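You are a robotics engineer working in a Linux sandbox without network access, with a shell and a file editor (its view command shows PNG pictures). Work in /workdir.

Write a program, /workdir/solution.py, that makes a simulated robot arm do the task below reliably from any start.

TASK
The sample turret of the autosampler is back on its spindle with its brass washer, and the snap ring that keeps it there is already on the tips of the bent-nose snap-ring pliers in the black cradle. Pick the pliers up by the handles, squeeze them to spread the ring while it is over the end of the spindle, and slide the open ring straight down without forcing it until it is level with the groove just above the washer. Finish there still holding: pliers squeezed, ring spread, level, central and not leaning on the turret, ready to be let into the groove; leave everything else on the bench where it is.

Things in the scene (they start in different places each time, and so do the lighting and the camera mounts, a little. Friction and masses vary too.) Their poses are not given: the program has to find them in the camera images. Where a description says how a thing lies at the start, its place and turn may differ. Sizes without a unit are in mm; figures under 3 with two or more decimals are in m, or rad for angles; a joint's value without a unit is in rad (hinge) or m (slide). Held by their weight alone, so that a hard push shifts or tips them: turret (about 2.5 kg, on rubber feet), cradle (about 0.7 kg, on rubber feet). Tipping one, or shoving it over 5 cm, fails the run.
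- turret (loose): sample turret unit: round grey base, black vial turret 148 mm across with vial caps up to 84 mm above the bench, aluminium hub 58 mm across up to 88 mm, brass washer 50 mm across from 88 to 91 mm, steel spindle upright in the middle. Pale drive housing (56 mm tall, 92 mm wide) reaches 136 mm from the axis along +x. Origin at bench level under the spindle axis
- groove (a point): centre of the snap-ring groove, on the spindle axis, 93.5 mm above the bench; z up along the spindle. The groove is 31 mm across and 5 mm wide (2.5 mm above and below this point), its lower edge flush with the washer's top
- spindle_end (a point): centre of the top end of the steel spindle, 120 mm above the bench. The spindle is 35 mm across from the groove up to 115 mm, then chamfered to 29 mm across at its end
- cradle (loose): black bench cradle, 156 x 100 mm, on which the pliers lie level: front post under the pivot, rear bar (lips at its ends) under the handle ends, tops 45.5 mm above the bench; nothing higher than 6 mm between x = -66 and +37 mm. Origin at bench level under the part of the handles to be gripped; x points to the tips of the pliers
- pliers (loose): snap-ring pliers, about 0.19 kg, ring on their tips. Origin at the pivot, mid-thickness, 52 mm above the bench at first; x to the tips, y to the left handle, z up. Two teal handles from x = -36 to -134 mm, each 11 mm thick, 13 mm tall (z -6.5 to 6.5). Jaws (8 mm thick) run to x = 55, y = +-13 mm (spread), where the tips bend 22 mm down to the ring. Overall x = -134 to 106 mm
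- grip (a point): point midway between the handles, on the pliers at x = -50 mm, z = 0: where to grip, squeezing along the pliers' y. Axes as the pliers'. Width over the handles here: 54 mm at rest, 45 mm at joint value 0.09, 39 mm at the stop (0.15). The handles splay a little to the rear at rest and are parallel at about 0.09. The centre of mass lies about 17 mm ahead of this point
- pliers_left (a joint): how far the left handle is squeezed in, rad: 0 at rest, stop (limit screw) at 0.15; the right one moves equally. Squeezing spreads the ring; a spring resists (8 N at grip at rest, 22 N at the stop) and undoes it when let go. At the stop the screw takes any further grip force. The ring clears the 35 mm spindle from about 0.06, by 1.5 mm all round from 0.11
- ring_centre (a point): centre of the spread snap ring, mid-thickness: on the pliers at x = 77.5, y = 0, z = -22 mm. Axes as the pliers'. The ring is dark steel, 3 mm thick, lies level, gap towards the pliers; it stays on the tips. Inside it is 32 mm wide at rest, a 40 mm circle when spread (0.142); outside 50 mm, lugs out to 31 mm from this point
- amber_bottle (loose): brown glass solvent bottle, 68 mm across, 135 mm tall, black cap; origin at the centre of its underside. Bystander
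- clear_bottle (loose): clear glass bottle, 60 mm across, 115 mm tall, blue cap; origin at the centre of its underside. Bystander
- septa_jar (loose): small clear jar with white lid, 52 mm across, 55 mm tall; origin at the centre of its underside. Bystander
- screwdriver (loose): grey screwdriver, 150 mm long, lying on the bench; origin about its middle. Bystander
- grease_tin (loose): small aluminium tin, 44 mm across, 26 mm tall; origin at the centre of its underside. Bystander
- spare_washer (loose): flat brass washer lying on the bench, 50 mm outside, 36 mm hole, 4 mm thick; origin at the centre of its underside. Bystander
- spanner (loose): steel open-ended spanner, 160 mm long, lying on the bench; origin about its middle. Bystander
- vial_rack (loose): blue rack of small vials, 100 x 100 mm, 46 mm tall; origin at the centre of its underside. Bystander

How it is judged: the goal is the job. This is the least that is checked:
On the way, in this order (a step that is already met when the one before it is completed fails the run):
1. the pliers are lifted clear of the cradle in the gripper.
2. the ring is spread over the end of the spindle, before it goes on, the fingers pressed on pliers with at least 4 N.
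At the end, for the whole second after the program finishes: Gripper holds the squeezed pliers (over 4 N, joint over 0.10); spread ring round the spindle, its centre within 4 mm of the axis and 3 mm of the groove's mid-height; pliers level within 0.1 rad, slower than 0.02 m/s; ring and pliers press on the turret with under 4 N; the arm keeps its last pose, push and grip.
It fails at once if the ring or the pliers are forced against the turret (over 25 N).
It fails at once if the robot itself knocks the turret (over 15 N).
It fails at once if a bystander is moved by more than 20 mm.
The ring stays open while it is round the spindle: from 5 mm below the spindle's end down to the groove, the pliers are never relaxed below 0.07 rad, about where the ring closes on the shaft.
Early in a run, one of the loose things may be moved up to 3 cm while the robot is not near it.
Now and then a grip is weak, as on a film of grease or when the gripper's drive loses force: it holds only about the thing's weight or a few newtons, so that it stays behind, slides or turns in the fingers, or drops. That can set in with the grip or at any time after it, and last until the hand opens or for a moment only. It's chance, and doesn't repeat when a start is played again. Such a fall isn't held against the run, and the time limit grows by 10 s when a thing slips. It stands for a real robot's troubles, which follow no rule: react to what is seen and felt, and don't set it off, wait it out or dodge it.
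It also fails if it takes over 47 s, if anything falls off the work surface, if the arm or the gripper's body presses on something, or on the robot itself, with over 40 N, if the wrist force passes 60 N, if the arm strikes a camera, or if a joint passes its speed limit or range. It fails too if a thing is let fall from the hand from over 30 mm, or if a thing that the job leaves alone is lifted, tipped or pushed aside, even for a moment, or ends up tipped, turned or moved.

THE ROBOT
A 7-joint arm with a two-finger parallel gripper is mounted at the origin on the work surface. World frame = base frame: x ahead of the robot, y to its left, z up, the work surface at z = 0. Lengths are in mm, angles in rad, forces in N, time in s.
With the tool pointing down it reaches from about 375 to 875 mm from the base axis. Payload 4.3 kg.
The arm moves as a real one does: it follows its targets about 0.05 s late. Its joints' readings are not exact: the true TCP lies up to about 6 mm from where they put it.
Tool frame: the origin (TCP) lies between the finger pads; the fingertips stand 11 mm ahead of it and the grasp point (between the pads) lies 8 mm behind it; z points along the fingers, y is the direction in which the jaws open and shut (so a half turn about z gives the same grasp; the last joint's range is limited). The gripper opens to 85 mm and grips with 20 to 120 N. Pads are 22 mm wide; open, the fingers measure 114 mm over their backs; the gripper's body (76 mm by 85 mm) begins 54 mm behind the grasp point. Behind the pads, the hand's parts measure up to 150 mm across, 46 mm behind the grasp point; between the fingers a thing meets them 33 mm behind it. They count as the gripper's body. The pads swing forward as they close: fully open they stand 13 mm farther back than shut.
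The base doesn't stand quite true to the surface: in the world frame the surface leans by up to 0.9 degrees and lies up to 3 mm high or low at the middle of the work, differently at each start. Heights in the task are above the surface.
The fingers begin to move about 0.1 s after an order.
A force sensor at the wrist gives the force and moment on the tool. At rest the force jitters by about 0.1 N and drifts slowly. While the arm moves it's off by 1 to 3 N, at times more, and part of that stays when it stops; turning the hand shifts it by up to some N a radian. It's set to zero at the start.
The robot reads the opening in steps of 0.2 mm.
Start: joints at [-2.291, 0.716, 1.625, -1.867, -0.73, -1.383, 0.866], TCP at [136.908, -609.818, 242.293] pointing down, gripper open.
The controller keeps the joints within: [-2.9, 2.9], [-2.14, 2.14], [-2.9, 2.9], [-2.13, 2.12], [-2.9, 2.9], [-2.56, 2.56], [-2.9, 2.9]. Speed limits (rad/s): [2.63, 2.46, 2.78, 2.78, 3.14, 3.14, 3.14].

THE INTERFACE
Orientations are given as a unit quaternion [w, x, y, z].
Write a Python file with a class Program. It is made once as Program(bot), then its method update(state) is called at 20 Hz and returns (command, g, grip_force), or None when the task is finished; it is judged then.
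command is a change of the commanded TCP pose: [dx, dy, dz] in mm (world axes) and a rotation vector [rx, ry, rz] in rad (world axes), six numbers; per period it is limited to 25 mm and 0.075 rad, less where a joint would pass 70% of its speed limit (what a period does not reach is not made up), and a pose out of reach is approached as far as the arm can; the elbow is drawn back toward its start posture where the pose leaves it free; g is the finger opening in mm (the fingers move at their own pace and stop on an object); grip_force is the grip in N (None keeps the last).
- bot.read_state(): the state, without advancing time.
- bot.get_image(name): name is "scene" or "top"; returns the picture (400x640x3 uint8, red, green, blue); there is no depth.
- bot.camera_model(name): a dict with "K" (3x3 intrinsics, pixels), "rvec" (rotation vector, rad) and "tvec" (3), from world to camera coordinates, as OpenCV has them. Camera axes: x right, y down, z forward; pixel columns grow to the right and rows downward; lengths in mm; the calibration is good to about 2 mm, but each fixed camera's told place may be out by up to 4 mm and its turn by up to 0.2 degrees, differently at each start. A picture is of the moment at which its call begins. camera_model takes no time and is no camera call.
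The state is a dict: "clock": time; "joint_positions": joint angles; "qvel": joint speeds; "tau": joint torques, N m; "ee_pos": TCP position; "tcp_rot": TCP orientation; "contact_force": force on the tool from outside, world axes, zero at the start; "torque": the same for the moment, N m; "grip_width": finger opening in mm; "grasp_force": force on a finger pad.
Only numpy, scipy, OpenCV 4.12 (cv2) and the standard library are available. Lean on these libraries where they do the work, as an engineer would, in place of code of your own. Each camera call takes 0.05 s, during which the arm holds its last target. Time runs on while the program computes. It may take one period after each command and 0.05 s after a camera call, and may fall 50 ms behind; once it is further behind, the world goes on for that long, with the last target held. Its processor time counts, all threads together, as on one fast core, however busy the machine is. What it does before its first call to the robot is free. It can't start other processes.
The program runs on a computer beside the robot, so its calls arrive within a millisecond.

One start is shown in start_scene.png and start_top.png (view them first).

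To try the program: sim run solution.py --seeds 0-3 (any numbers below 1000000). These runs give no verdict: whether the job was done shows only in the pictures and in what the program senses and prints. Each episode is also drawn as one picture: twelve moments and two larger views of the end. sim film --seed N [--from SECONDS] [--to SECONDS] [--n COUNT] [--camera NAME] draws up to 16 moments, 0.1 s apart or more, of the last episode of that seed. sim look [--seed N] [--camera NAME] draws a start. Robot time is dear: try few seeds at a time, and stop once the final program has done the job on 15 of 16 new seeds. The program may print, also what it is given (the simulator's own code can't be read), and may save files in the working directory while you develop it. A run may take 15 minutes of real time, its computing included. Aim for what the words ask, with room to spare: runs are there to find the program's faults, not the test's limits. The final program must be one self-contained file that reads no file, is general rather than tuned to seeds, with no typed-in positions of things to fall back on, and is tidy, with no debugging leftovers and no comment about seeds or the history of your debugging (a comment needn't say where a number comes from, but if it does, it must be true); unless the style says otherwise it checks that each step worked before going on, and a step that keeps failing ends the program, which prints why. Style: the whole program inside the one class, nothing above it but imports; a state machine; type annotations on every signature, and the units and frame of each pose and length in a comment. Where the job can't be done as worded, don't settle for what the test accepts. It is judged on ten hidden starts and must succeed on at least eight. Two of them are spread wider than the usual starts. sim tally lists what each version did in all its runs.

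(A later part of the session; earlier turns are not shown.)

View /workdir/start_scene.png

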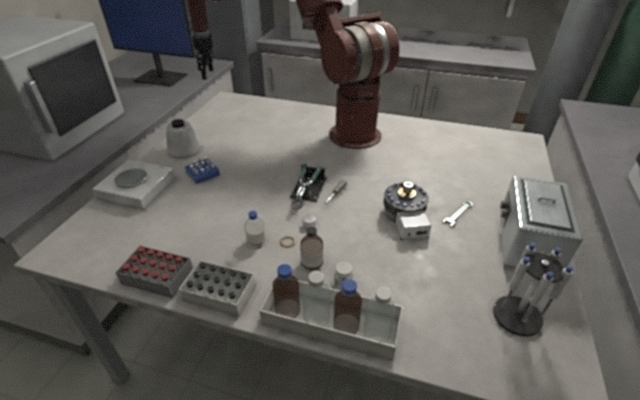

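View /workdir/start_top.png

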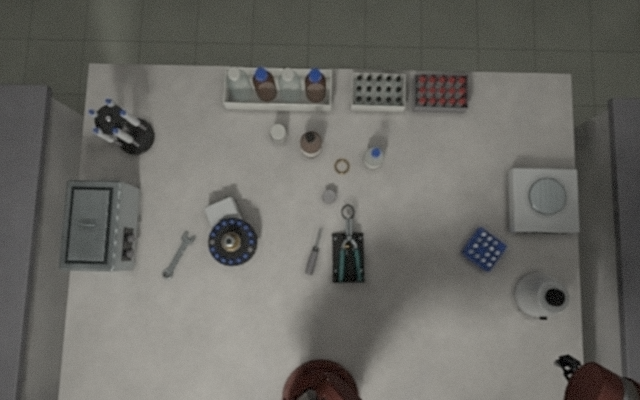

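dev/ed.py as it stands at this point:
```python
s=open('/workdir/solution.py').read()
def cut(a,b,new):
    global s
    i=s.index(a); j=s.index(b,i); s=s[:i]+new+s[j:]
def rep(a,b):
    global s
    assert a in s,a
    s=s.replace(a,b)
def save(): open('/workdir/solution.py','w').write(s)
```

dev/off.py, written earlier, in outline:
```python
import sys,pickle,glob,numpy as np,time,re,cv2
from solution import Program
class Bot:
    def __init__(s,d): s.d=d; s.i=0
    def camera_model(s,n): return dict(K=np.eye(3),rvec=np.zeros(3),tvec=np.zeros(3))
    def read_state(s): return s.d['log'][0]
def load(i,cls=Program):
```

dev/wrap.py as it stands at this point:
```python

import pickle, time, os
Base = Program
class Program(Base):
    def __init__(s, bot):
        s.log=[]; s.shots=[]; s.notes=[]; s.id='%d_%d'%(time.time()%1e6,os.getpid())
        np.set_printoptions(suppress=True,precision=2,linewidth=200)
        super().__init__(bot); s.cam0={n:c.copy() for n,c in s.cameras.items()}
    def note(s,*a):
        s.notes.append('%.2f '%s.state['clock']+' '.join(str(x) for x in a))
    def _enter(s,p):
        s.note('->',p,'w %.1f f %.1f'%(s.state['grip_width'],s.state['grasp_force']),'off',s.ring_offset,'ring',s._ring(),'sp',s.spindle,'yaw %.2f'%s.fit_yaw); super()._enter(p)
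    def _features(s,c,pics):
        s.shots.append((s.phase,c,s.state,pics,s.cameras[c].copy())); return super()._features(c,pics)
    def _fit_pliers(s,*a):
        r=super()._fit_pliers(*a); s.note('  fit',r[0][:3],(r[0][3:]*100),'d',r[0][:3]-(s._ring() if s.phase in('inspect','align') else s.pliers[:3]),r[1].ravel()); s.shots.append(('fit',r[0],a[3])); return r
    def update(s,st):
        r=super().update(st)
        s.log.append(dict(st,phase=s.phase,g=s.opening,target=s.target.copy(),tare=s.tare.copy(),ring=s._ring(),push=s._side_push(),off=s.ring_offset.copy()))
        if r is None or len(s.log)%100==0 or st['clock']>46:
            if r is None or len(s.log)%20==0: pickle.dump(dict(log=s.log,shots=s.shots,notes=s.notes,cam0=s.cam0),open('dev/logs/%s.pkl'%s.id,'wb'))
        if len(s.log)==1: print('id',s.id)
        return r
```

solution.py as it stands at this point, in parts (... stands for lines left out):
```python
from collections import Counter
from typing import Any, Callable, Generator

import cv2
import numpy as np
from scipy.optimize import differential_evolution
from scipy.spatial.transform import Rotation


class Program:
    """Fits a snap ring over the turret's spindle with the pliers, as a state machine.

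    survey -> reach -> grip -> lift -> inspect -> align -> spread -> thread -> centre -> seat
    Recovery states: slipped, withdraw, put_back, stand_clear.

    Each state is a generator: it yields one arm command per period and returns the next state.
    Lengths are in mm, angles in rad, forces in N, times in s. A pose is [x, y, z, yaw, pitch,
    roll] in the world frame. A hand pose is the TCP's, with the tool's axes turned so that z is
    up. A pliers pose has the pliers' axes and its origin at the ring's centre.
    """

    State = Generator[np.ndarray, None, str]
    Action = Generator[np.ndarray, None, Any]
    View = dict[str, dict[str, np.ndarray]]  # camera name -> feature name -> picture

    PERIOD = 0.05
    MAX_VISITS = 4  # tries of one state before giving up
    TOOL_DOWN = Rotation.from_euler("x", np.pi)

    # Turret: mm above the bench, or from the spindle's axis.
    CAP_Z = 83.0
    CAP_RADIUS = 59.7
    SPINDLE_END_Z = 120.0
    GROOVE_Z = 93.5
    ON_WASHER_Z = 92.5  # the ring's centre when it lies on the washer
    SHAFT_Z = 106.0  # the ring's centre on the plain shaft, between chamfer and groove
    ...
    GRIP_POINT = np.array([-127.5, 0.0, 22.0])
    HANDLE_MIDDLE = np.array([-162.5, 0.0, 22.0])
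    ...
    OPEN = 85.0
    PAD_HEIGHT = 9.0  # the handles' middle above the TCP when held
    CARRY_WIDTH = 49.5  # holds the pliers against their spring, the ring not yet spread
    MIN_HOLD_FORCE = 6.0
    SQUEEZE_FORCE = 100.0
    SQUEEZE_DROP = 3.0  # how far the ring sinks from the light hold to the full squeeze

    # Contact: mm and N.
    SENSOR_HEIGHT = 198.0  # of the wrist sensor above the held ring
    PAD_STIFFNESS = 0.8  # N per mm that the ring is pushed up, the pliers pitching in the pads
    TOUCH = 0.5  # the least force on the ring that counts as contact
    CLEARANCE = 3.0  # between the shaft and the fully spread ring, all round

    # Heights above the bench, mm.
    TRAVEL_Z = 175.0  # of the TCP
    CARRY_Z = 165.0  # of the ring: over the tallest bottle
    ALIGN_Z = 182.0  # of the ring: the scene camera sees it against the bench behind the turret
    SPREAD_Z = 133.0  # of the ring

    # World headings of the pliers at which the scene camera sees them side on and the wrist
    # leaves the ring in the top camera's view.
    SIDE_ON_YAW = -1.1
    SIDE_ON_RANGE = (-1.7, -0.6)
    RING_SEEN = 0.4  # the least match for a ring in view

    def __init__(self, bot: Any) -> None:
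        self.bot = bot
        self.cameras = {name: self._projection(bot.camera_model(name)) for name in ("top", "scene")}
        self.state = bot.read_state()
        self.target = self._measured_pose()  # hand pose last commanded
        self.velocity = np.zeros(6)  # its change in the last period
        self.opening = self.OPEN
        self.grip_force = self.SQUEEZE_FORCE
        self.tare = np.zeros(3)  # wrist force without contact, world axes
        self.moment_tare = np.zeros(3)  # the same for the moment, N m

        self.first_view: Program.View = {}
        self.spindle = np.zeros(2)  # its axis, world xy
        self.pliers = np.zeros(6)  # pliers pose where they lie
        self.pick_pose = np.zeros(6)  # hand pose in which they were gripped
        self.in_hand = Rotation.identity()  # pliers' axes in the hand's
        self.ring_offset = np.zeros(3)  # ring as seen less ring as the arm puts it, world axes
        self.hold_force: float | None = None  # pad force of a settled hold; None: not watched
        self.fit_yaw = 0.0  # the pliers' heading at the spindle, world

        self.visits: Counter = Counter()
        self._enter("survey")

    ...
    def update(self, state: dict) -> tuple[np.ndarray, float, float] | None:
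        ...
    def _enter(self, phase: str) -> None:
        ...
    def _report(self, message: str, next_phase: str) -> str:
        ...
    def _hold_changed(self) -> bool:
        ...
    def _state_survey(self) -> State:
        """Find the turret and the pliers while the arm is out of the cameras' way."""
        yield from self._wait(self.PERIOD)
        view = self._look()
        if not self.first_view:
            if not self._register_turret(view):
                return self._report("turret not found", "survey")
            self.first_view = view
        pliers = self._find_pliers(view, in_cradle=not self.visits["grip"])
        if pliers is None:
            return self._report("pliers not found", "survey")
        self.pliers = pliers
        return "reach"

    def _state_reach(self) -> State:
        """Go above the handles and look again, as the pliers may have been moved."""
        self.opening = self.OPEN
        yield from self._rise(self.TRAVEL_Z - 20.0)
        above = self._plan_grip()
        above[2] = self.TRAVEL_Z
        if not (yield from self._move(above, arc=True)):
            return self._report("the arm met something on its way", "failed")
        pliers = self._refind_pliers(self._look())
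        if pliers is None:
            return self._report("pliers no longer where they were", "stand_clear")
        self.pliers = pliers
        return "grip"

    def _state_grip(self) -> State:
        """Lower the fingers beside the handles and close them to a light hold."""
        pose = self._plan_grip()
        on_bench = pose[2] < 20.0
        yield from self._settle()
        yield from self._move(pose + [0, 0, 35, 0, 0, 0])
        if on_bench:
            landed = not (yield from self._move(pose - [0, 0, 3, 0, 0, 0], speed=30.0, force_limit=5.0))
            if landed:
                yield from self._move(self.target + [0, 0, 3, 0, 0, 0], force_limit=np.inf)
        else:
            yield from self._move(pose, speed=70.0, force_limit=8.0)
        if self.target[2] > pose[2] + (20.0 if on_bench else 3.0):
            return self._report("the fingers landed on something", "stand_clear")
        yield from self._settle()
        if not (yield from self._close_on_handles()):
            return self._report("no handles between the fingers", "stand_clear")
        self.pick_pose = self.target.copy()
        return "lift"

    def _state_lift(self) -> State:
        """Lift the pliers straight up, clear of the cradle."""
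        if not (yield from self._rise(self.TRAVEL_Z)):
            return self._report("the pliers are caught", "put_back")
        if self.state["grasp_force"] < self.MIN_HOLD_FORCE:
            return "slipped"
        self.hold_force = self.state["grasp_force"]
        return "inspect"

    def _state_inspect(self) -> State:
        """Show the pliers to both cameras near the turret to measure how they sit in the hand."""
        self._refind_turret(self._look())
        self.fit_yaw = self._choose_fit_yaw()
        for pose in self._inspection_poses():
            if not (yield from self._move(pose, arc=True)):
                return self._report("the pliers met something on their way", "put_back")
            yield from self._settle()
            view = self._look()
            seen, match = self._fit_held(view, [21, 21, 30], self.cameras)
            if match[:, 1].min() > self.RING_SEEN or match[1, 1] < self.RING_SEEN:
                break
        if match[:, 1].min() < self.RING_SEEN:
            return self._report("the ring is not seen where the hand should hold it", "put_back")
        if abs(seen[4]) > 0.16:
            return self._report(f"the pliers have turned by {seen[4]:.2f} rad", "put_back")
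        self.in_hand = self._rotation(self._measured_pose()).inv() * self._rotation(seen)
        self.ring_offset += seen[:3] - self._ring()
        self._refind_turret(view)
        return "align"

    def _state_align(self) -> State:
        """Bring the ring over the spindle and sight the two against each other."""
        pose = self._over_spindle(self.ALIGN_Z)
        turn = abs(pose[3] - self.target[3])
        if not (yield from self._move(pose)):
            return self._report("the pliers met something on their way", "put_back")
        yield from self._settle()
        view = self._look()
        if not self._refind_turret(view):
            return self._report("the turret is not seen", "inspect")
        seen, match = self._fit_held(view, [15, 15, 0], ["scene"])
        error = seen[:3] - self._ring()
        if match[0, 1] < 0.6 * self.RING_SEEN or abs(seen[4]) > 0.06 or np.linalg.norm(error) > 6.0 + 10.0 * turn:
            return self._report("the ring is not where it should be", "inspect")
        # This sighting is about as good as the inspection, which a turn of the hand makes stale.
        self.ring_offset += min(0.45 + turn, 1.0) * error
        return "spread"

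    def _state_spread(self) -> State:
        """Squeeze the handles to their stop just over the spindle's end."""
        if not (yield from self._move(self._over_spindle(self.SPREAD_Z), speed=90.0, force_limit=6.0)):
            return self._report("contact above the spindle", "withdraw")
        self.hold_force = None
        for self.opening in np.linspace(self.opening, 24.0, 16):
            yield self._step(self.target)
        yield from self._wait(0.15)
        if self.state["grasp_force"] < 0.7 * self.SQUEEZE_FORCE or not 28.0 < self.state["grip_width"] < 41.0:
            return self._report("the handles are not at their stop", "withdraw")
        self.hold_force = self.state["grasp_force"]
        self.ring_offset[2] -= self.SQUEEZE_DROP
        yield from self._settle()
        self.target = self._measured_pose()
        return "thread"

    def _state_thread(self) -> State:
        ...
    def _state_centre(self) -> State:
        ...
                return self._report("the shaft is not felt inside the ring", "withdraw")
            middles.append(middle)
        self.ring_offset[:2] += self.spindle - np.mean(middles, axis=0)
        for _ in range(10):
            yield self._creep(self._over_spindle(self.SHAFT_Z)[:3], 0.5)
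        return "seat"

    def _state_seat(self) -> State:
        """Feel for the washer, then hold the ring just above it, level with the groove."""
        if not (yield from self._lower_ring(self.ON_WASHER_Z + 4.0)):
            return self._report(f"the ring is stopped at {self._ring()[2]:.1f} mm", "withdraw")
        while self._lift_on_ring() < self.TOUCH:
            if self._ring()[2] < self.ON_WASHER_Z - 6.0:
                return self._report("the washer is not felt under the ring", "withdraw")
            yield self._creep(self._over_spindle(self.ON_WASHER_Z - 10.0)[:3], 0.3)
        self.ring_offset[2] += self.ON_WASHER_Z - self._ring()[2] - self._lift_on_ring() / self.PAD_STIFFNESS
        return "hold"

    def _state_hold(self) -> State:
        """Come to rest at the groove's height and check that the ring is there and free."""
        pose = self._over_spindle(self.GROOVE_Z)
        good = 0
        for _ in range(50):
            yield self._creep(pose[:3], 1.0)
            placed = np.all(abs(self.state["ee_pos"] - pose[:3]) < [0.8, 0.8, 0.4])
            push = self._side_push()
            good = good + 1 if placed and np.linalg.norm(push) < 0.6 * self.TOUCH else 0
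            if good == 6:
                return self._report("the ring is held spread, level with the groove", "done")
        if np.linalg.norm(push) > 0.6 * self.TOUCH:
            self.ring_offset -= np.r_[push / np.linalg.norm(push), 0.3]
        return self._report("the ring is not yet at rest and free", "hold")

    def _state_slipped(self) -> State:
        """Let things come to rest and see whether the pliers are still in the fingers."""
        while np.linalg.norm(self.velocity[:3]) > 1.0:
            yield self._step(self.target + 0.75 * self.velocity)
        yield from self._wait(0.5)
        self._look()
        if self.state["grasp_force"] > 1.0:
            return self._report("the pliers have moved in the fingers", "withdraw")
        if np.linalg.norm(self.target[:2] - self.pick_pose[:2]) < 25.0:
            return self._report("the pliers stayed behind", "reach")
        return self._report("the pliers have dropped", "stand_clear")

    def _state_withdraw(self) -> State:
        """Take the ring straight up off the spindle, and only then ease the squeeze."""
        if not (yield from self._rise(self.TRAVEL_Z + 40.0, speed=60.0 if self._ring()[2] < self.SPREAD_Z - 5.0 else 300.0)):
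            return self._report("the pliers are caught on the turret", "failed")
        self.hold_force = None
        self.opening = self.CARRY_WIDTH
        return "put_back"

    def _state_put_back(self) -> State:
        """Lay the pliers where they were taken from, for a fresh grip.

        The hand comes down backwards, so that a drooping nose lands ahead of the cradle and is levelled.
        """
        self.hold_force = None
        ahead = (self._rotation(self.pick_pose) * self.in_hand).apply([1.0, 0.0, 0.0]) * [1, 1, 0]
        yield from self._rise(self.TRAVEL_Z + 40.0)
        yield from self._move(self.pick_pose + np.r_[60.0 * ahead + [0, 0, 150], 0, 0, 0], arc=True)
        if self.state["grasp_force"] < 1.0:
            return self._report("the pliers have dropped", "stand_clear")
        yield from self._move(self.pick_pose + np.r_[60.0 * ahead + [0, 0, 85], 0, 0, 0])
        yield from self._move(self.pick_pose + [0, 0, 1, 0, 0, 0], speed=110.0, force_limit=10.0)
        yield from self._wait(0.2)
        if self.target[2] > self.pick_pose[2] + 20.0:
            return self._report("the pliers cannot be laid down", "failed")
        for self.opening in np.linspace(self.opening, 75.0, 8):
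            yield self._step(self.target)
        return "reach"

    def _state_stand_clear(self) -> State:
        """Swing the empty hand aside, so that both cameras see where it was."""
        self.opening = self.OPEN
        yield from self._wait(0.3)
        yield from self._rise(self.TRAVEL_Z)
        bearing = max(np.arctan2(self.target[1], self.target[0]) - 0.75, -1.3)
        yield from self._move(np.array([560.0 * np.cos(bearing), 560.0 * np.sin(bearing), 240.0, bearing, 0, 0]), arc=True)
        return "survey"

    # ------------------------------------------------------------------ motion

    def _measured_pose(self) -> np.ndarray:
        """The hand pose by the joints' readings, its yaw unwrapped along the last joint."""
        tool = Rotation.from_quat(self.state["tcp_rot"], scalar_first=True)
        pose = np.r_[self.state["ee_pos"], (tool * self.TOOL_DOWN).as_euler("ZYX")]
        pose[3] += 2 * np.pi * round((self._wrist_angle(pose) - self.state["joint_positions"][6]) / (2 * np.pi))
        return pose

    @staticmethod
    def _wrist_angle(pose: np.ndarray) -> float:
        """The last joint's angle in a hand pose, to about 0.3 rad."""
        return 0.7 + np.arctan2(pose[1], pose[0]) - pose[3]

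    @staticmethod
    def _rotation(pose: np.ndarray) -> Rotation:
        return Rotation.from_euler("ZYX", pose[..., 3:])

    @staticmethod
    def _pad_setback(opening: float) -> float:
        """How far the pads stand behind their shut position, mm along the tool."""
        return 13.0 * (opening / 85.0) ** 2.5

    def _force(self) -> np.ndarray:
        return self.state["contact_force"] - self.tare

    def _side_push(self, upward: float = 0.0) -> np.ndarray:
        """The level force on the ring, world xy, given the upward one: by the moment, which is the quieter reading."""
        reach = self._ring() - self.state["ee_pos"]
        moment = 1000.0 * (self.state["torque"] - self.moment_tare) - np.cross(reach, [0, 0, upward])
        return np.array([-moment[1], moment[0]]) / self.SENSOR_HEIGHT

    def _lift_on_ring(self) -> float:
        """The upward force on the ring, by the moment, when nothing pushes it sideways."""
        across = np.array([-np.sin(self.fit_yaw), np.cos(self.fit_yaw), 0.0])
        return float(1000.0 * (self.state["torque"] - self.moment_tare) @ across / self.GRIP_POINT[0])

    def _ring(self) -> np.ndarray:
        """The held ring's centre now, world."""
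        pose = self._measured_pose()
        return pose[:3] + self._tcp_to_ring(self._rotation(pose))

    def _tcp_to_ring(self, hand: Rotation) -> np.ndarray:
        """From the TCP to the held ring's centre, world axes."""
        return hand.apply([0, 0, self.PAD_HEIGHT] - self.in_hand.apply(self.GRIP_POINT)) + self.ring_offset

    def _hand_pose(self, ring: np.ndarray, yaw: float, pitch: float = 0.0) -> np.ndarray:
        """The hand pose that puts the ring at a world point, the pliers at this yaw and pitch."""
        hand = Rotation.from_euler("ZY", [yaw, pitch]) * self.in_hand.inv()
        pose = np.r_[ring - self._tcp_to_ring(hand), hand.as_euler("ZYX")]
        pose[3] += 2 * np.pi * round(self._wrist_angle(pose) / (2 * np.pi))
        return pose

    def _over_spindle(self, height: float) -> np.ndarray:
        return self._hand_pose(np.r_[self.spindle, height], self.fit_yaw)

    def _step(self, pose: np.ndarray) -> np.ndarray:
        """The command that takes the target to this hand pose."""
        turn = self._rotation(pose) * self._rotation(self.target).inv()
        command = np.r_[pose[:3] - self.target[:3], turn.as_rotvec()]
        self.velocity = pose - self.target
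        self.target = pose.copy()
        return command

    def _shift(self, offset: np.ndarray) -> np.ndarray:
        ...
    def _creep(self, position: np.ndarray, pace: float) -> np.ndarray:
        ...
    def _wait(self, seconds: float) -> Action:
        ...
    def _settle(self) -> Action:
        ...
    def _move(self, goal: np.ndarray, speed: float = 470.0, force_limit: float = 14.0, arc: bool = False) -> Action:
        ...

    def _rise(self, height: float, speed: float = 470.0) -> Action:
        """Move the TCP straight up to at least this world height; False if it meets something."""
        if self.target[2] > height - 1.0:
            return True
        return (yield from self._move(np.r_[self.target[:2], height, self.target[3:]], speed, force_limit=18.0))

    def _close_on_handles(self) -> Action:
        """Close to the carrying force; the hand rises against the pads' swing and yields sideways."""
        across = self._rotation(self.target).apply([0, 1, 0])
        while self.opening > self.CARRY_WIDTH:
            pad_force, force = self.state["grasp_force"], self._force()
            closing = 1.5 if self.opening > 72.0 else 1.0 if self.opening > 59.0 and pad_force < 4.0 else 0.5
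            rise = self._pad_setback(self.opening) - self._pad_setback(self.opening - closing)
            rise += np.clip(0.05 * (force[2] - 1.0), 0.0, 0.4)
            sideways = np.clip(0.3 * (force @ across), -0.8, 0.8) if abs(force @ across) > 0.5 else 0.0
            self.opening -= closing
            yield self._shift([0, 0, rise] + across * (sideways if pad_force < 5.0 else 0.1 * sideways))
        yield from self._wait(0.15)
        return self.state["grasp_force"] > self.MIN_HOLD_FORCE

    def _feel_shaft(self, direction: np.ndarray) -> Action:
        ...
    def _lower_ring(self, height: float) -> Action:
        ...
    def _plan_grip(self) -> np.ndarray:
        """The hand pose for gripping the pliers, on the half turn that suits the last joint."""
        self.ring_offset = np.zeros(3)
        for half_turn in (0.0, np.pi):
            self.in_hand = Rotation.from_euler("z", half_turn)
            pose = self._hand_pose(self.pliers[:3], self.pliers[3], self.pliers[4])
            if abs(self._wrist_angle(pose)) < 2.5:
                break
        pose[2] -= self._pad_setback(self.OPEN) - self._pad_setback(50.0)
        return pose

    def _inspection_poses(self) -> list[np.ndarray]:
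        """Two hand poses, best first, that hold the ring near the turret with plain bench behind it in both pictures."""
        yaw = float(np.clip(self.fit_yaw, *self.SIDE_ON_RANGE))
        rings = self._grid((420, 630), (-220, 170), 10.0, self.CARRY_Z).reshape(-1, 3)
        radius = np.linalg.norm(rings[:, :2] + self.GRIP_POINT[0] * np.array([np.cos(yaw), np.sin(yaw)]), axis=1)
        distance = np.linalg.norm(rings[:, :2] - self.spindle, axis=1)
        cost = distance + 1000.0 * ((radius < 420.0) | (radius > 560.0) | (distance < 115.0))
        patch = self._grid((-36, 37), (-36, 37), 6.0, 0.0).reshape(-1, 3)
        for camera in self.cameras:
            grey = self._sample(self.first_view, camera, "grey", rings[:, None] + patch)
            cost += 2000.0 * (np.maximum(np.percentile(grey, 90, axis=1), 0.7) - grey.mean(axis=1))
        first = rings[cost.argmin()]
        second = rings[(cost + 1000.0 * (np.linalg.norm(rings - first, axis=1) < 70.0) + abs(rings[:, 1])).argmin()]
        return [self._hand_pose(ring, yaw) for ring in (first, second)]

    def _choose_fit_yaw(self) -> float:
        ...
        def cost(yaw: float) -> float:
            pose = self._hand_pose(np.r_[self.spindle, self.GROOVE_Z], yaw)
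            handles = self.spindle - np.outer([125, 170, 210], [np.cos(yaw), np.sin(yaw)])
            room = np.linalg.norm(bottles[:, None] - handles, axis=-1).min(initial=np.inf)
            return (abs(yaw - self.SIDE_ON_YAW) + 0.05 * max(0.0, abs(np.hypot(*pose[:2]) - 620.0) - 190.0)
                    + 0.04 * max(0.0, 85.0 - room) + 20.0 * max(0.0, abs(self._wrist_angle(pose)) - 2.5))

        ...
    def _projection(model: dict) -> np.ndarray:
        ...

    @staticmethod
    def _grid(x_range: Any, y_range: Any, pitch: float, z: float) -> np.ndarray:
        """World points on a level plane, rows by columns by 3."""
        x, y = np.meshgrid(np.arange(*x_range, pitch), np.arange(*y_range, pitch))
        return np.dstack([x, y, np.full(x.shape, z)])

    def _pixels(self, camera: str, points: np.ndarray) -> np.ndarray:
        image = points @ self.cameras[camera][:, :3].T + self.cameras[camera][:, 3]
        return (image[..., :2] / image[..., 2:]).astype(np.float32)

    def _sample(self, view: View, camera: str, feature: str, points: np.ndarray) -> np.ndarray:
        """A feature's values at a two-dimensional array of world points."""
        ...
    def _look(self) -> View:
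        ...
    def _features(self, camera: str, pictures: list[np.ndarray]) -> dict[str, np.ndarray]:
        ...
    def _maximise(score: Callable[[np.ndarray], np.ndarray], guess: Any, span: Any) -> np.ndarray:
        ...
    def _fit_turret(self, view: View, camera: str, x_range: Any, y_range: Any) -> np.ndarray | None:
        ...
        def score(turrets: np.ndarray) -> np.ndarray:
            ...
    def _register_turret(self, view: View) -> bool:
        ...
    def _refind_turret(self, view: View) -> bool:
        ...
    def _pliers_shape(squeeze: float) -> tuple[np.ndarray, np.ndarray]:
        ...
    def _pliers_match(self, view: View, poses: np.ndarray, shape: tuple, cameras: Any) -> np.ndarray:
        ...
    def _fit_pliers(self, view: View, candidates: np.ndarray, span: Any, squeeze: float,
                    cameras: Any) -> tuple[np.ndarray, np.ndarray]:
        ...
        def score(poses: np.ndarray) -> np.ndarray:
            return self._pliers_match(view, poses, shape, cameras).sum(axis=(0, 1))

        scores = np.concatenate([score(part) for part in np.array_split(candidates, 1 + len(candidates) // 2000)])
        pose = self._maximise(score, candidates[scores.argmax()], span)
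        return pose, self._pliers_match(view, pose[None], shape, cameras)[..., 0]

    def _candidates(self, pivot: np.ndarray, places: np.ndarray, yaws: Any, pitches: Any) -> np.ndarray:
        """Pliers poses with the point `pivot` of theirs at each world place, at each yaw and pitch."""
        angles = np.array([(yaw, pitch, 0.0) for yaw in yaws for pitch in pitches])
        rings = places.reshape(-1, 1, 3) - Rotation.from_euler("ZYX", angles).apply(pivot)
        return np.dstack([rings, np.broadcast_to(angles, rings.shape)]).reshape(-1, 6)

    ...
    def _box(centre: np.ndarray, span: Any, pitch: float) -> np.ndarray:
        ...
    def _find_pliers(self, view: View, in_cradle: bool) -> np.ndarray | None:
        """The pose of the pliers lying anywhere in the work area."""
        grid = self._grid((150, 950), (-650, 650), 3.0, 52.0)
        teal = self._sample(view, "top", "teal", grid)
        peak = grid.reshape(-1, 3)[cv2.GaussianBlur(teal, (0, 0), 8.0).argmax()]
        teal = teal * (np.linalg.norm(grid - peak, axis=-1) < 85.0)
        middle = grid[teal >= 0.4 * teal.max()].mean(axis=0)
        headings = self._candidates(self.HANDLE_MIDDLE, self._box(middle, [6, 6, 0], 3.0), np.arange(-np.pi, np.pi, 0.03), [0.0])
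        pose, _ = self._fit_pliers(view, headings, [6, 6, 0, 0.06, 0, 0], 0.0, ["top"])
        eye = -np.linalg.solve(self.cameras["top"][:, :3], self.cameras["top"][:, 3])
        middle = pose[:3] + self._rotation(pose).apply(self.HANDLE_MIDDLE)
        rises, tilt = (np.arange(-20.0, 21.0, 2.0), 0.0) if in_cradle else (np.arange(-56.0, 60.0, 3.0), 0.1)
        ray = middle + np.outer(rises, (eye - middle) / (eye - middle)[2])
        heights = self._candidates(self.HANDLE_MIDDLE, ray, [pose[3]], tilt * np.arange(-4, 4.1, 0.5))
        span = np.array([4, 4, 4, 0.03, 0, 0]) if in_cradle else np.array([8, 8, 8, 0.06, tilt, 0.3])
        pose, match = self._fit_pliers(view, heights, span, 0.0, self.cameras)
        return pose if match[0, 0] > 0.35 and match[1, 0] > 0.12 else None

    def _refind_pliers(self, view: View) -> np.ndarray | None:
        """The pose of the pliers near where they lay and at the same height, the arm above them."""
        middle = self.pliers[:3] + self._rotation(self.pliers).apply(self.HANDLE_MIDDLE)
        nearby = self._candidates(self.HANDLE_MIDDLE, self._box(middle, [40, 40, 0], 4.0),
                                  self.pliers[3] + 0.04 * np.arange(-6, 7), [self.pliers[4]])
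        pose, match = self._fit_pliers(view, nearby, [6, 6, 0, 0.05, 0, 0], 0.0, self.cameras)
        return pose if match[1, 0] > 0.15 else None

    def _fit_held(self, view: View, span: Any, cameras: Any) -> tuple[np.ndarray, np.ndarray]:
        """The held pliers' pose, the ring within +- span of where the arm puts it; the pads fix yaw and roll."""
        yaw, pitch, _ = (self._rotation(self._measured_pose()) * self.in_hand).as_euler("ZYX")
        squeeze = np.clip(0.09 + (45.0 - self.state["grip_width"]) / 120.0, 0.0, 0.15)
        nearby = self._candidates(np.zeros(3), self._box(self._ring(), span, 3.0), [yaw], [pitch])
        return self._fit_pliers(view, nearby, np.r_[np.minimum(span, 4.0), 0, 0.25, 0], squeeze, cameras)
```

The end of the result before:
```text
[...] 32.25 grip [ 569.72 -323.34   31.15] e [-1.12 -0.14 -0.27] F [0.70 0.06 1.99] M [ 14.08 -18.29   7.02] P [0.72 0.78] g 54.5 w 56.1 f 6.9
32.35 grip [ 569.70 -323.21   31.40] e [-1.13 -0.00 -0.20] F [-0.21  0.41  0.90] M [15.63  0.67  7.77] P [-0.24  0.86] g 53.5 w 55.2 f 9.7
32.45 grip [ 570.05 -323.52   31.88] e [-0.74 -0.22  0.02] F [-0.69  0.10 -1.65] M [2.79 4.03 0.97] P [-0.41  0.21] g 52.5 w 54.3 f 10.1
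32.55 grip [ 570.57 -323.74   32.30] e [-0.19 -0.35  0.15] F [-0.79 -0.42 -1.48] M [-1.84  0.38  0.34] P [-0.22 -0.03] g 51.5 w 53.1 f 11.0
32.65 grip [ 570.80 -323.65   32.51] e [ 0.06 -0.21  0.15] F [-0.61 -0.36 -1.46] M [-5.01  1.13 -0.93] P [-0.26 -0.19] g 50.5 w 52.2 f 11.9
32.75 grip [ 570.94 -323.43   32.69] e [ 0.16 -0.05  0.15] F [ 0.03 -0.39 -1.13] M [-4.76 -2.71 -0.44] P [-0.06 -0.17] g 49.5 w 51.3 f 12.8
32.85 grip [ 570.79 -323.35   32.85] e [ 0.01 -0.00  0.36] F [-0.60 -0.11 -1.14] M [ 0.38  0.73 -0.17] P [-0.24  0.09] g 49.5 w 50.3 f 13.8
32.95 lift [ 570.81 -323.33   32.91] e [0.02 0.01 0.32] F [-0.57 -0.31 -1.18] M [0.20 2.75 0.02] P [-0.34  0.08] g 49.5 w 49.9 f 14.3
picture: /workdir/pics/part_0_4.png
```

```bash
cd /workdir; python3 - <<'E'
import sys; sys.path.insert(0,'dev')
from ed import *
import ed
cut('    @staticmethod\n    def _pliers_shape','    def _candidates','''    @staticmethod
    def _pliers_shape(squeeze: float) -> tuple[np.ndarray, np.ndarray, np.ndarray]:
        """Model points at a joint value, mm in the pliers' frame.

        They are: along the handles' lit tops; on, inside and outside the ring; on and outside the handles' rear parts.
        """
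        splay = Rotation.from_euler("z", squeeze - 0.09)
        handles = [splay.apply(np.c_[np.linspace(front, -129, 10), np.full(10, y), np.full(10, z)]) + [-77.5, 0, 22]
                   for front, y, z in ((-41, 17.0, 4.0), (-78, 17.0, 0.0), (-78, 45.0, 0.0))]
        angle = np.linspace(0.13, 2.35, 10)
        outward = np.c_[np.cos(angle), np.sin(angle), np.zeros(10)]
        far_end = np.array([22.5, 0, 0])  # about which the ring's halves open
        bend = Rotation.from_euler("z", (0.142 - squeeze) * 55 / 45)
        arcs = [bend.apply(radius * outward - far_end) + far_end for radius in (22.5, 12.5, 32.5)]
        return tuple(np.vstack([np.r_[half, half * [1, -1, 1]] for half in halves])
                     for halves in (handles[:1], arcs, handles[1:]))

    def _pliers_match(self, view: View, poses: np.ndarray, shape: tuple, cues: Cues) -> dict[tuple[str, str], np.ndarray]:
        """How well each of the pliers poses matches each cue: 0 not at all, about 1 in plain view."""
        axes = self._rotation(poses).as_matrix().transpose(0, 2, 1)
        points = dict(zip(("teal", "ring", "handles"), shape))
        match = {}
        for camera, cue in cues:
            values = self._sample(view, camera, "teal" if cue == "teal" else "grey", points[cue] @ axes + poses[:, None, :3])
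            if cue == "teal":
                match[camera, cue] = values.mean(axis=1) / 0.12
                continue
            on, *sides = np.split(values, 3 if cue == "ring" else 2, axis=1)
            beside = np.min(sides, axis=0)
            darker = np.maximum((beside - on) / np.maximum(beside, 0.5), -0.05)
            match[camera, cue] = darker.mean(axis=1) / (0.3 if cue == "ring" else 0.6)
        return match

    def _fit_pliers(self, view: View, candidates: np.ndarray, span: Any, squeeze: float, cues: Cues) -> Fit:
        """The best of the candidate pliers poses, refined within +- span, and its match for each cue."""
        shape = self._pliers_shape(squeeze)

        def score(poses: np.ndarray) -> np.ndarray:
            return sum(self._pliers_match(view, poses, shape, cues).values())

        scores = np.concatenate([score(part) for part in np.array_split(candidates, 1 + len(candidates) // 2000)])
        pose = self._maximise(score, candidates[scores.argmax()], span)
        return pose, {cue: float(value[0]) for cue, value in self._pliers_match(view, pose[None], shape, cues).items()}

''')
rep('0.0, ["top"])','0.0, self.LYING_CUES[:2])')
rep('''span, 0.0, self.cameras)
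        return pose if match[0, 0] > 0.35 and match[1, 0] > 0.12 else None''','''span, 0.0, self.LYING_CUES)
        return pose if match["top", "teal"] > 0.35 and match["scene", "teal"] > 0.12 else None''')
ed.s=ed.s[:ed.s.index('    def _refind_pliers')]+'''    def _refind_pliers(self, view: View) -> np.ndarray | None:
        """The pose of the pliers near where they lay and at the same height, by the scene camera."""
        cues = self.LYING_CUES[2:]
        middle = self.pliers[:3] + self._rotation(self.pliers).apply(self.HANDLE_MIDDLE)
        nearby = self._candidates(self.HANDLE_MIDDLE, self._box(middle, [40, 40, 0], 4.0),
                                  self.pliers[3] + 0.04 * np.arange(-6, 7), [self.pliers[4]])
        pose, match = self._fit_pliers(view, nearby, [6, 6, 0, 0.05, 0, 0], 0.0, cues)
        if match["scene", "teal"] < 0.15:
            return None
        as_before = sum(self._pliers_match(view, self.pliers[None], self._pliers_shape(0.0), cues).values())[0]
        return self.pliers if as_before > 0.8 * sum(match.values()) else pose

    def _fit_held(self, view: View, span: list[float], turns: Any, cues: Cues) -> Fit:
        """The held pliers' pose: within +- span of where the arm puts them, pitched in the pads by about one of `turns`."""
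        axes = self._rotation(self._measured_pose()) * self.in_hand
        yaw, pitch, _ = axes.as_euler("ZYX")
        squeeze = np.clip(0.09 + (45.0 - self.state["grip_width"]) / 120.0, 0.0, 0.15)
        grips = self._box(self._ring() + axes.apply(self.GRIP_POINT), span, 3.0)
        nearby = self._candidates(self.GRIP_POINT, grips, [yaw], pitch + np.array(turns))
        return self._fit_pliers(view, nearby, [4, 4, min(span[2], 9.0), 0, 0.12, 0], squeeze, cues)
'''
rep('''  # camera name -> feature name -> picture
''','''  # camera name -> feature name -> picture
    Cues = tuple[tuple[str, str], ...]  # (camera name, what of the pliers is looked for)
    Fit = tuple[np.ndarray, dict[tuple[str, str], float]]  # a pliers pose and its match for each cue
''')
rep('''    RING_SEEN = 0.4  # the least match for a ring in view
''','''
    LYING_CUES = (("top", "teal"), ("top", "ring"), ("scene", "teal"), ("scene", "ring"))
    HELD_CUES = (("top", "ring"), ("scene", "ring"), ("scene", "handles"))
    SEEN = 0.4  # the least match for a ring or dark handles in view
    MAX_TURN = 0.25  # the most pitch in the pads that tilting the hand makes up for
''')
cut('    def _state_grip','    def _state_lift','''    def _state_grip(self) -> State:
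        """Lower the fingers beside the handles and close them to a light hold."""
        pose = self._plan_grip()
        on_bench = pose[2] < 20.0  # then the fingertips feel for the bench
        yield from self._move(pose + [0, 0, 40, 0, 0, 0])
        yield from self._settle()
        if not (yield from self._move(pose, speed=30.0 if on_bench else 55.0, force_limit=6.0)):
            across = self._rotation(pose).apply([0, 1, 0])
            moment = 1000.0 * (self.state["torque"] - self.moment_tare) + np.cross([0, 0, self.SENSOR_TO_TIPS], self._force())
            side = np.sign(np.cross(across, [0, 0, 1]) @ moment)
            if self.target[2] > (20.0 if on_bench else 0.0) + pose[2]:
                yield from self._move(self.target + [0, 0, 25, 0, 0, 0], force_limit=np.inf)
                self.grip_shift += 8.0 * side * across[:2]
                return self._report("a finger landed on something", "reach")
            yield from self._move(self.target + [0, 0, 2.5, 0, 0, 0], force_limit=np.inf)
        yield from self._wait(0.2)
        if not (yield from self._close_on_handles()):
            return self._report("no handles between the fingers", "stand_clear")
        self.grip_shift += self.target[:2] - pose[:2]
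        self.pick_pose = self.target.copy()
        return "lift"

''')
rep('''        pose[2] -= self._pad_setback(self.OPEN) - self._pad_setback(50.0)
''','''        pose[:2] += self.grip_shift
        pose[2] -= self._pad_setback(self.OPEN) - self._pad_setback(self.CARRY_WIDTH)
''')
rep('''        self.pick_pose = np''','''        self.grip_shift = np.zeros(2)  # correction of the gripping place found by touch, world xy
        self.pick_pose = np''')
rep('''        self.pliers = pliers
        return "reach"''','''        self.pliers = pliers
        self.grip_shift = np.zeros(2)
        return "reach"''')
rep('''    PAD_STIFFNESS''','''    SENSOR_TO_TIPS = 180.0  # from the wrist sensor to the open fingers' tips
    PAD_STIFFNESS''')
rep('''        self.hold_force: float''','''        self.offset_variance = np.ones(3)  # of ring_offset, mm^2
        self.hold_force: float''')
cut('    def _state_inspect','    def _state_spread','''    def _state_inspect(self) -> State:
        """Show the pliers to both cameras near the turret to measure how they sit in the hand."""
        self.hold_force = self.state["grasp_force"]
        self._refind_turret(self._look())
        self.fit_yaw = self._choose_fit_yaw()
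        for pose in self._inspection_poses():
            if not (yield from self._move(pose, arc=True)):
                return self._report("the pliers met something on their way", "put_back")
            yield from self._settle()
            seen, match = self._fit_held(self._look(), [21, 21, 15], np.arange(-0.07, 0.4, 0.07), self.HELD_CUES)
            if match["top", "ring"] > self.SEEN and max(match["scene", "ring"], match["scene", "handles"]) > self.SEEN:
                break
        else:
            return self._report("the pliers are not seen where the hand should hold them", "put_back")
        in_hand = self._rotation(self._measured_pose()).inv() * self._rotation(seen)
        turned = np.arcsin(-in_hand.apply([1, 0, 0])[2])
        if abs(turned) > self.MAX_TURN:
            return self._report(f"the pliers have turned by {turned:.2f} rad in the fingers", "put_back")
        self.in_hand = in_hand
        self.ring_offset += seen[:3] - self._ring()
        self.offset_variance = np.array([1.0, 1.0, 1.0 if match["scene", "ring"] > self.SEEN else 16.0])
        return "align"

    def _state_align(self) -> State:
        """Bring the ring over the spindle and sight the two against each other."""
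        pose = self._over_spindle(self.ALIGN_Z)
        self.offset_variance[:2] += (8.0 * (pose[3] - self.target[3])) ** 2  # turning the hand blurs the inspection
        if not (yield from self._move(pose)):
            return self._report("the pliers met something on their way", "put_back")
        yield from self._settle()
        view = self._look()
        if not self._refind_turret(view):
            return self._report("the turret is not seen", "inspect")
        seen, match = self._fit_held(view, [15, 15, 0], [0.0], self.HELD_CUES[1:])
        if max(match.values()) < self.SEEN or abs(seen[4]) > 0.08:
            return self._report("the pliers are not held as they were", "inspect")
        if match["scene", "ring"] > self.SEEN and not self._fuse_sighting(seen[:3]):
            return self._report("the ring is not where it was", "inspect")
        return "spread"

''')
rep('''    def _fit_held''','''    def _fuse_sighting(self, point: np.ndarray) -> bool:
        """Kalman update of ring_offset by the scene camera's ray through a world point; False if they disagree."""
        normals = null_space((point - self._eye("scene"))[None]).T
        miss = normals @ (point - self._ring())
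        prior = np.diag(self.offset_variance)
        weighted = np.linalg.solve(normals @ prior @ normals.T + 1.2 * np.eye(2), miss)
        if miss @ weighted > 4.0**2:
            return False
        self.ring_offset += prior @ normals.T @ weighted
        return True

    def _fit_held''')
rep("from scipy.optimize","from scipy.linalg import null_space\nfrom scipy.optimize")
rep('''        eye = -np.linalg.solve(self.cameras["top"][:, :3], self.cameras["top"][:, 3])
''','''        eye = self._eye("top")
''')
rep('''    def _pixels''','''    def _eye(self, camera: str) -> np.ndarray:
        """The camera's place, world."""
        return -np.linalg.solve(self.cameras[camera][:, :3], self.cameras[camera][:, 3])

    def _pixels''')
rep('''        self.hold_force = self.state["grasp_force"]
        return "inspect"''','''        return "inspect"''')
rep('''"the handles are not at their stop", "withdraw"''','''"the handles are not at their stop", "put_back"''')
cut('    def _state_seat','    def _state_stand_clear','''    def _state_seat(self) -> State:
        """Feel for the washer, which tells the groove's height."""
        if not (yield from self._lower_ring(self.ON_WASHER_Z + 5.0)):
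            return self._report(f"the ring is stopped at {self._ring()[2]:.1f} mm", "withdraw")
        while self._lift_on_ring() < self.TOUCH:
            if self._ring()[2] < self.ON_WASHER_Z - 6.0:
                return self._report("the washer is not felt: the pliers may be turning in the fingers", "check")
            yield self._creep(self._over_spindle(self.ON_WASHER_Z - 10.0)[:3], 0.3)
        self.ring_offset[2] += self.ON_WASHER_Z - self._ring()[2] - self._lift_on_ring() / self.PAD_STIFFNESS
        return "hold"

    def _state_check(self) -> State:
        """Go by the cameras' height of the groove, and look whether the pliers lie level there."""
        yield from self._move(self._over_spindle(self.GROOVE_Z), speed=15.0)
        yield from self._wait(0.3)
        seen, match = self._fit_held(self._look(), [0, 0, 0], [0.0], self.HELD_CUES[2:])
        if match["scene", "handles"] < self.SEEN or abs(seen[4]) > 0.08:
            return self._report("the pliers are not level", "withdraw")
        return "hold"

    def _state_hold(self) -> State:
        """Come to rest at the groove's height and check that the ring is there and free."""
        pose = self._over_spindle(self.GROOVE_Z)
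        good = 0
        for _ in range(36):
            yield self._creep(pose[:3], 1.0)
            placed = np.all(abs(self.state["ee_pos"] - pose[:3]) < [0.9, 0.9, 0.5])
            push = self._side_push()
            good = good + 1 if placed and np.linalg.norm(push) < 0.8 * self.TOUCH else 0
            if good == 6:
                return self._report("the ring is held spread, level with the groove", "done")
        if np.linalg.norm(push) > 0.8 * self.TOUCH:
            self.ring_offset -= np.r_[0.6 * push / np.linalg.norm(push), 0.3]
        self.target = self._measured_pose()
        return self._report("the ring is not yet in place and free", "hold")

    def _state_slipped(self) -> State:
        """Brake, and feel whether the pliers are still in the fingers."""
        while np.linalg.norm(self.velocity[:3]) > 1.0:
            yield self._step(self.target + 0.75 * self.velocity)
        yield from self._wait(0.4)
        force = self.state["grasp_force"]
        if force < 1.0:
            if np.linalg.norm(self.target[:2] - self.pick_pose[:2]) < 25.0:
                return self._report("the pliers stayed behind", "reach")
            return self._report("the pliers have dropped", "stand_clear")
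        squeezed = self.opening < self.CARRY_WIDTH - 5.0
        if squeezed and self._ring()[2] < self.SPINDLE_END_Z:
            if self.state["grip_width"] > 43.0:
                return self._report("the grip has let the ring close on the spindle", "failed")
            self.hold_force = force
            return self._report("the grip has changed, but the ring is still spread", "thread")
        if force < self.MIN_HOLD_FORCE or squeezed:
            return self._report("the grip is weak", "put_back")
        return self._report("the pliers have moved in the fingers", "withdraw")

    def _state_withdraw(self) -> State:
        """Rise clear of the turret, and only then ease the squeeze."""
        if not (yield from self._rise_clear(self.TRAVEL_Z)):
            return self._report("the pliers are caught on the turret", "failed")
        return "inspect" if self.state["grasp_force"] > self.MIN_HOLD_FORCE else "slipped"

    def _state_put_back(self) -> State:
        """Lay the pliers where they were taken from, for a fresh grip.

        The hand comes down backwards, so that a drooping nose lands ahead of the cradle and is levelled.
        """
        ahead = (self._rotation(self.pick_pose) * self.in_hand).apply([1.0, 0.0, 0.0]) * [1, 1, 0]
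        if not (yield from self._rise_clear(self.TRAVEL_Z + 40.0)):
            return self._report("the pliers are caught", "failed")
        yield from self._move(self.pick_pose + np.r_[60.0 * ahead + [0, 0, 150], 0, 0, 0], arc=True)
        if self.state["grasp_force"] < 1.0:
            return self._report("the pliers have dropped", "stand_clear")
        yield from self._move(self.pick_pose + np.r_[60.0 * ahead + [0, 0, 85], 0, 0, 0])
        yield from self._move(self.pick_pose, speed=130.0, force_limit=10.0)
        yield from self._wait(0.2)
        if self.target[2] > self.pick_pose[2] + 20.0:
            return self._report("the pliers cannot be laid down", "put_back")
        for self.opening in np.linspace(self.opening, 75.0, 8):
            yield self._step(self.target)
        return "reach"

''')
rep('''    def _close_on_handles''','''    def _rise_clear(self, height: float) -> Action:
        """Rise to a world height with the pliers, slowly while on the spindle, then go back to the light hold."""
        self.hold_force = None
        on_spindle = self.SPREAD_Z - self._ring()[2]
        if self.opening < self.CARRY_WIDTH - 5.0 and not (yield from self._rise(self.target[2] + on_spindle, speed=45.0)):
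            return False
        if not (yield from self._rise(height)):
            return False
        while self.opening < self.CARRY_WIDTH - 1.0:
            self.opening = min(self.opening + 4.0, self.CARRY_WIDTH)
            yield from self._wait(self.PERIOD if self.opening < self.CARRY_WIDTH - 1.0 else 0.3)
        return True

    def _close_on_handles''')
cut('''        radius = np.linalg.norm(rings''','''        first = rings''','''        grips = rings + Rotation.from_euler("z", yaw).apply(self.GRIP_POINT)
        radius = np.linalg.norm(grips[:, :2], axis=1)
        distance = np.linalg.norm(rings[:, :2] - self.spindle, axis=1)
        twisted = abs(np.array([self._wrist_angle(np.r_[grip, yaw]) for grip in grips])) > self.MAX_WRIST + 0.2
        cost = distance - 0.4 * radius + 1000.0 * ((radius < 420.0) | (radius > 560.0) | (distance < 115.0) | twisted)
        patch = self._grid((-36, 37), (-36, 37), 6.0, 0.0).reshape(-1, 3)
        handles = rings + Rotation.from_euler("z", yaw).apply(self.HANDLE_MIDDLE - [20, 0, 0])
        for camera, points, weight in (("top", rings, 2000.0), ("scene", rings, 2000.0), ("scene", handles, 800.0)):
            grey = self._sample(self.first_view, camera, "grey", points[:, None] + patch)
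            cost += weight * (np.maximum(np.percentile(grey, 90, axis=1), 0.7) - grey.mean(axis=1))
''')
rep("abs(self._wrist_angle(pose)) < 2.5","abs(self._wrist_angle(pose)) < self.MAX_WRIST")
rep("abs(self._wrist_angle(pose)) - 2.5","abs(self._wrist_angle(pose)) - self.MAX_WRIST")
rep('''    TOOL_DOWN =''','''    MAX_WRIST = 2.35  # the last joint's largest planned angle
    TOOL_DOWN =''')
rep("Recovery states: slipped, withdraw, put_back, stand_clear.","Recovery states: slipped, check, withdraw, put_back, stand_clear.")
save()
w=open('dev/wrap.py').read().replace("r[1].ravel())","np.array(list(r[1].values())))")
w=w.replace('''        r=super().update(st)
''','''        r=super().update(st)
        if r is None and s.phase=='done':
            s.state=st; s._fit_held(s._look(),[0,0,0],[0.],s.HELD_CUES[2:])
''').replace("('inspect','align')","('inspect','align','done','check')")
open('dev/wrap.py','w').write(w)
E
sed -i 's/\[:44\]/[np.r_[20:40,80:100]]/' dev/show.py
cat > dev/off2.py <<'E'
import sys; sys.path.insert(0,'dev')
from off import *
class P(Program):
    def _fit_pliers(s,*a):
        t=time.process_time(); r=super()._fit_pliers(*a); s.last=r; s.t=time.process_time()-t; return r
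for sd,i in ids.items():
    d,p=load(i,P); S=[s for s in d['shots'] if s[0]!='fit']; seen=set()
    for a,b in zip(S[::2],S[1::2]):
        if a[0] in seen and a[0]!='inspect': continue
        seen.add(a[0]); v={s[1]:p._features(s[1],s[3]) for s in (a,b)}; p.state=a[2]
        if a[0]=='survey': p._register_turret(v); p.pliers=p._find_pliers(v,True); print(sd,'survey',p.pliers,np.array(list(p.last[1].values()))); 
        if a[0]=='reach': r=p._refind_pliers(v); print('    reach',r is p.pliers,p.last[0][:3]-p.pliers[:3],round(p.last[0][3]-p.pliers[3],3),np.array(list(p.last[1].values())))
        if a[0]=='inspect' and abs(p._measured_pose()[3]+1.2)<.35 and a[2]['clock']>10.9:
            p.ring_offset=np.zeros(3); r=p._fit_held(v,[21,21,15],np.arange(-.07,.4,.07),p.HELD_CUES); print('    insp',r[0][:3]-p._ring(),'pitch %.3f'%r[0][4],np.array(list(r[1].values())),round(p.t,2))
            r=p._fit_held(v,[21,21,15],np.arange(-.07,.4,.07),p.HELD_CUES[::2]); print('     no scene ring',r[0][:3]-p._ring(),'pitch %.3f'%r[0][4])
E
python3 dev/off2.py
```

```text
1 survey [580.39 325.4   33.28  -0.18   0.     0.  ] [1.17 0.9  0.66 0.18]
    reach True [ 1.38 -3.43  0.  ] -0.012 [0.67 0.44]
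    insp [-4.56  1.95 -4.74] pitch -0.002 [1.01 0.73 0.92] 0.36
     no scene ring [-4.97  2.29 -1.5 ] pitch -0.022
0 survey [ 632.23 -231.73   28.43    0.04    0.      0.  ] [0.99 0.9  0.58 0.53]
    reach True [ 1.51 -2.2   0.  ] -0.013 [0.58 0.68]
    insp [ 5.5   0.62 -2.73] pitch 0.021 [1.19 0.83 0.84] 0.41
     no scene ring [4.62 1.12 3.07] pitch -0.014
2 survey [ 588.54 -343.44   26.07   -0.85    0.      0.  ] [1.06 1.08 0.64 0.37]
    reach True [-1.97  2.05 -0.  ] -0.03 [0.68 0.47]
    insp [ 3.76 -2.37 -1.89] pitch -0.001 [1.13 0.85 0.36] 0.37
     no scene ring [ 3.97 -2.11 -2.93] pitch 0.007
3 survey [559.99 220.26  36.43  -0.34   0.     0.  ] [0.99 1.08 0.84 0.76]
    reach True [-0.1  -1.04  0.  ] -0.014 [0.82 0.76]
    insp [ 3.59  1.83 -4.36] pitch 0.014 [1.09 0.74 0.37] 0.41
     no scene ring [ 4.4   1.14 -9.91] pitch 0.046
4 survey [ 573.38 -316.22   31.94   -0.55    0.      0.  ] [0.89 1.03 0.3  0.47]
    reach True [ 1.22 -2.2   0.  ] 0.02 [0.34 0.71]
    insp [-3.53 -7.63 15.1 ] pitch -0.084 [1.06 0.1  0.72] 0.41
     no scene ring [-3.01 -6.77  7.75] pitch -0.042
    insp [ 10.44   2.97 -10.17] pitch 0.123 [1.11 0.13 0.61] 0.39
     no scene ring [ 11.33   4.08 -20.49] pitch 0.184
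5 survey [650.24 306.42  39.98  -0.36   0.     0.  ] [0.94 1.09 0.79 0.88]
    reach True [-0.29  0.73 -0.  ] 0.002 [0.8  0.92]
    insp [ 1.58  2.52 -4.63] pitch 0.037 [1.17 0.83 0.71] 0.43
     no scene ring [  2.5    1.74 -10.66] pitch 0.072
6 survey [ 663.72 -242.48   27.7    -0.2     0.      0.  ] [0.76 0.58 0.49 0.78]
    reach True [-1.29 -0.51  0.  ] -0.009 [0.29 0.81]
    insp [ 2.38 -1.72 -0.67] pitch 0.028 [1.07 0.55 0.66] 0.43
     no scene ring [ 2.43 -2.23  0.07] pitch 0.024
7 survey [646.36 217.67  36.11  -0.02   0.     0.  ] [1.02 1.06 0.61 1.08]
    reach True [ 0.75  0.25 -0.  ] -0.002 [0.64 1.11]
    insp [ 4.66 -1.41 -0.85] pitch 0.028 [1.12 0.86 0.53] 0.43
     no scene ring [ 4.52 -1.72  1.63] pitch 0.014
8 survey [ 679.86 -205.75   30.49   -0.27    0.      0.  ] [0.85 1.04 0.31 0.64]
    reach True [-0.21  1.12  0.  ] -0.01 [0.34 0.74]
    insp [ 8.56  0.03 -2.31] pitch 0.028 [1.14 0.65 0.49] 0.41
     no scene ring [ 8.74 -0.82  0.95] pitch 0.010
9 survey [634.63 266.27  30.59   0.17   0.     0.  ] [0.92 1.02 0.75 0.86]
    reach True [ 0.44 -1.03 -0.  ] -0.001 [0.73 0.89]
    insp [ 8.24  6.61 -5.12] pitch 0.032 [1.11 0.69 0.44] 0.39
     no scene ring [  8.63   5.92 -12.14] pitch 0.072
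10 survey [ 692.88 -199.05   25.87    0.56    0.      0.  ] [0.87 1.02 0.5  0.71]
    reach True [-0.05 -0.93  0.  ] -0.004 [0.49 0.72]
    insp [13.25 -1.97  0.23] pitch 0.048 [0.89 0.75 0.54] 0.4
     no scene ring [12.53 -4.72 20.65] pitch -0.069
```

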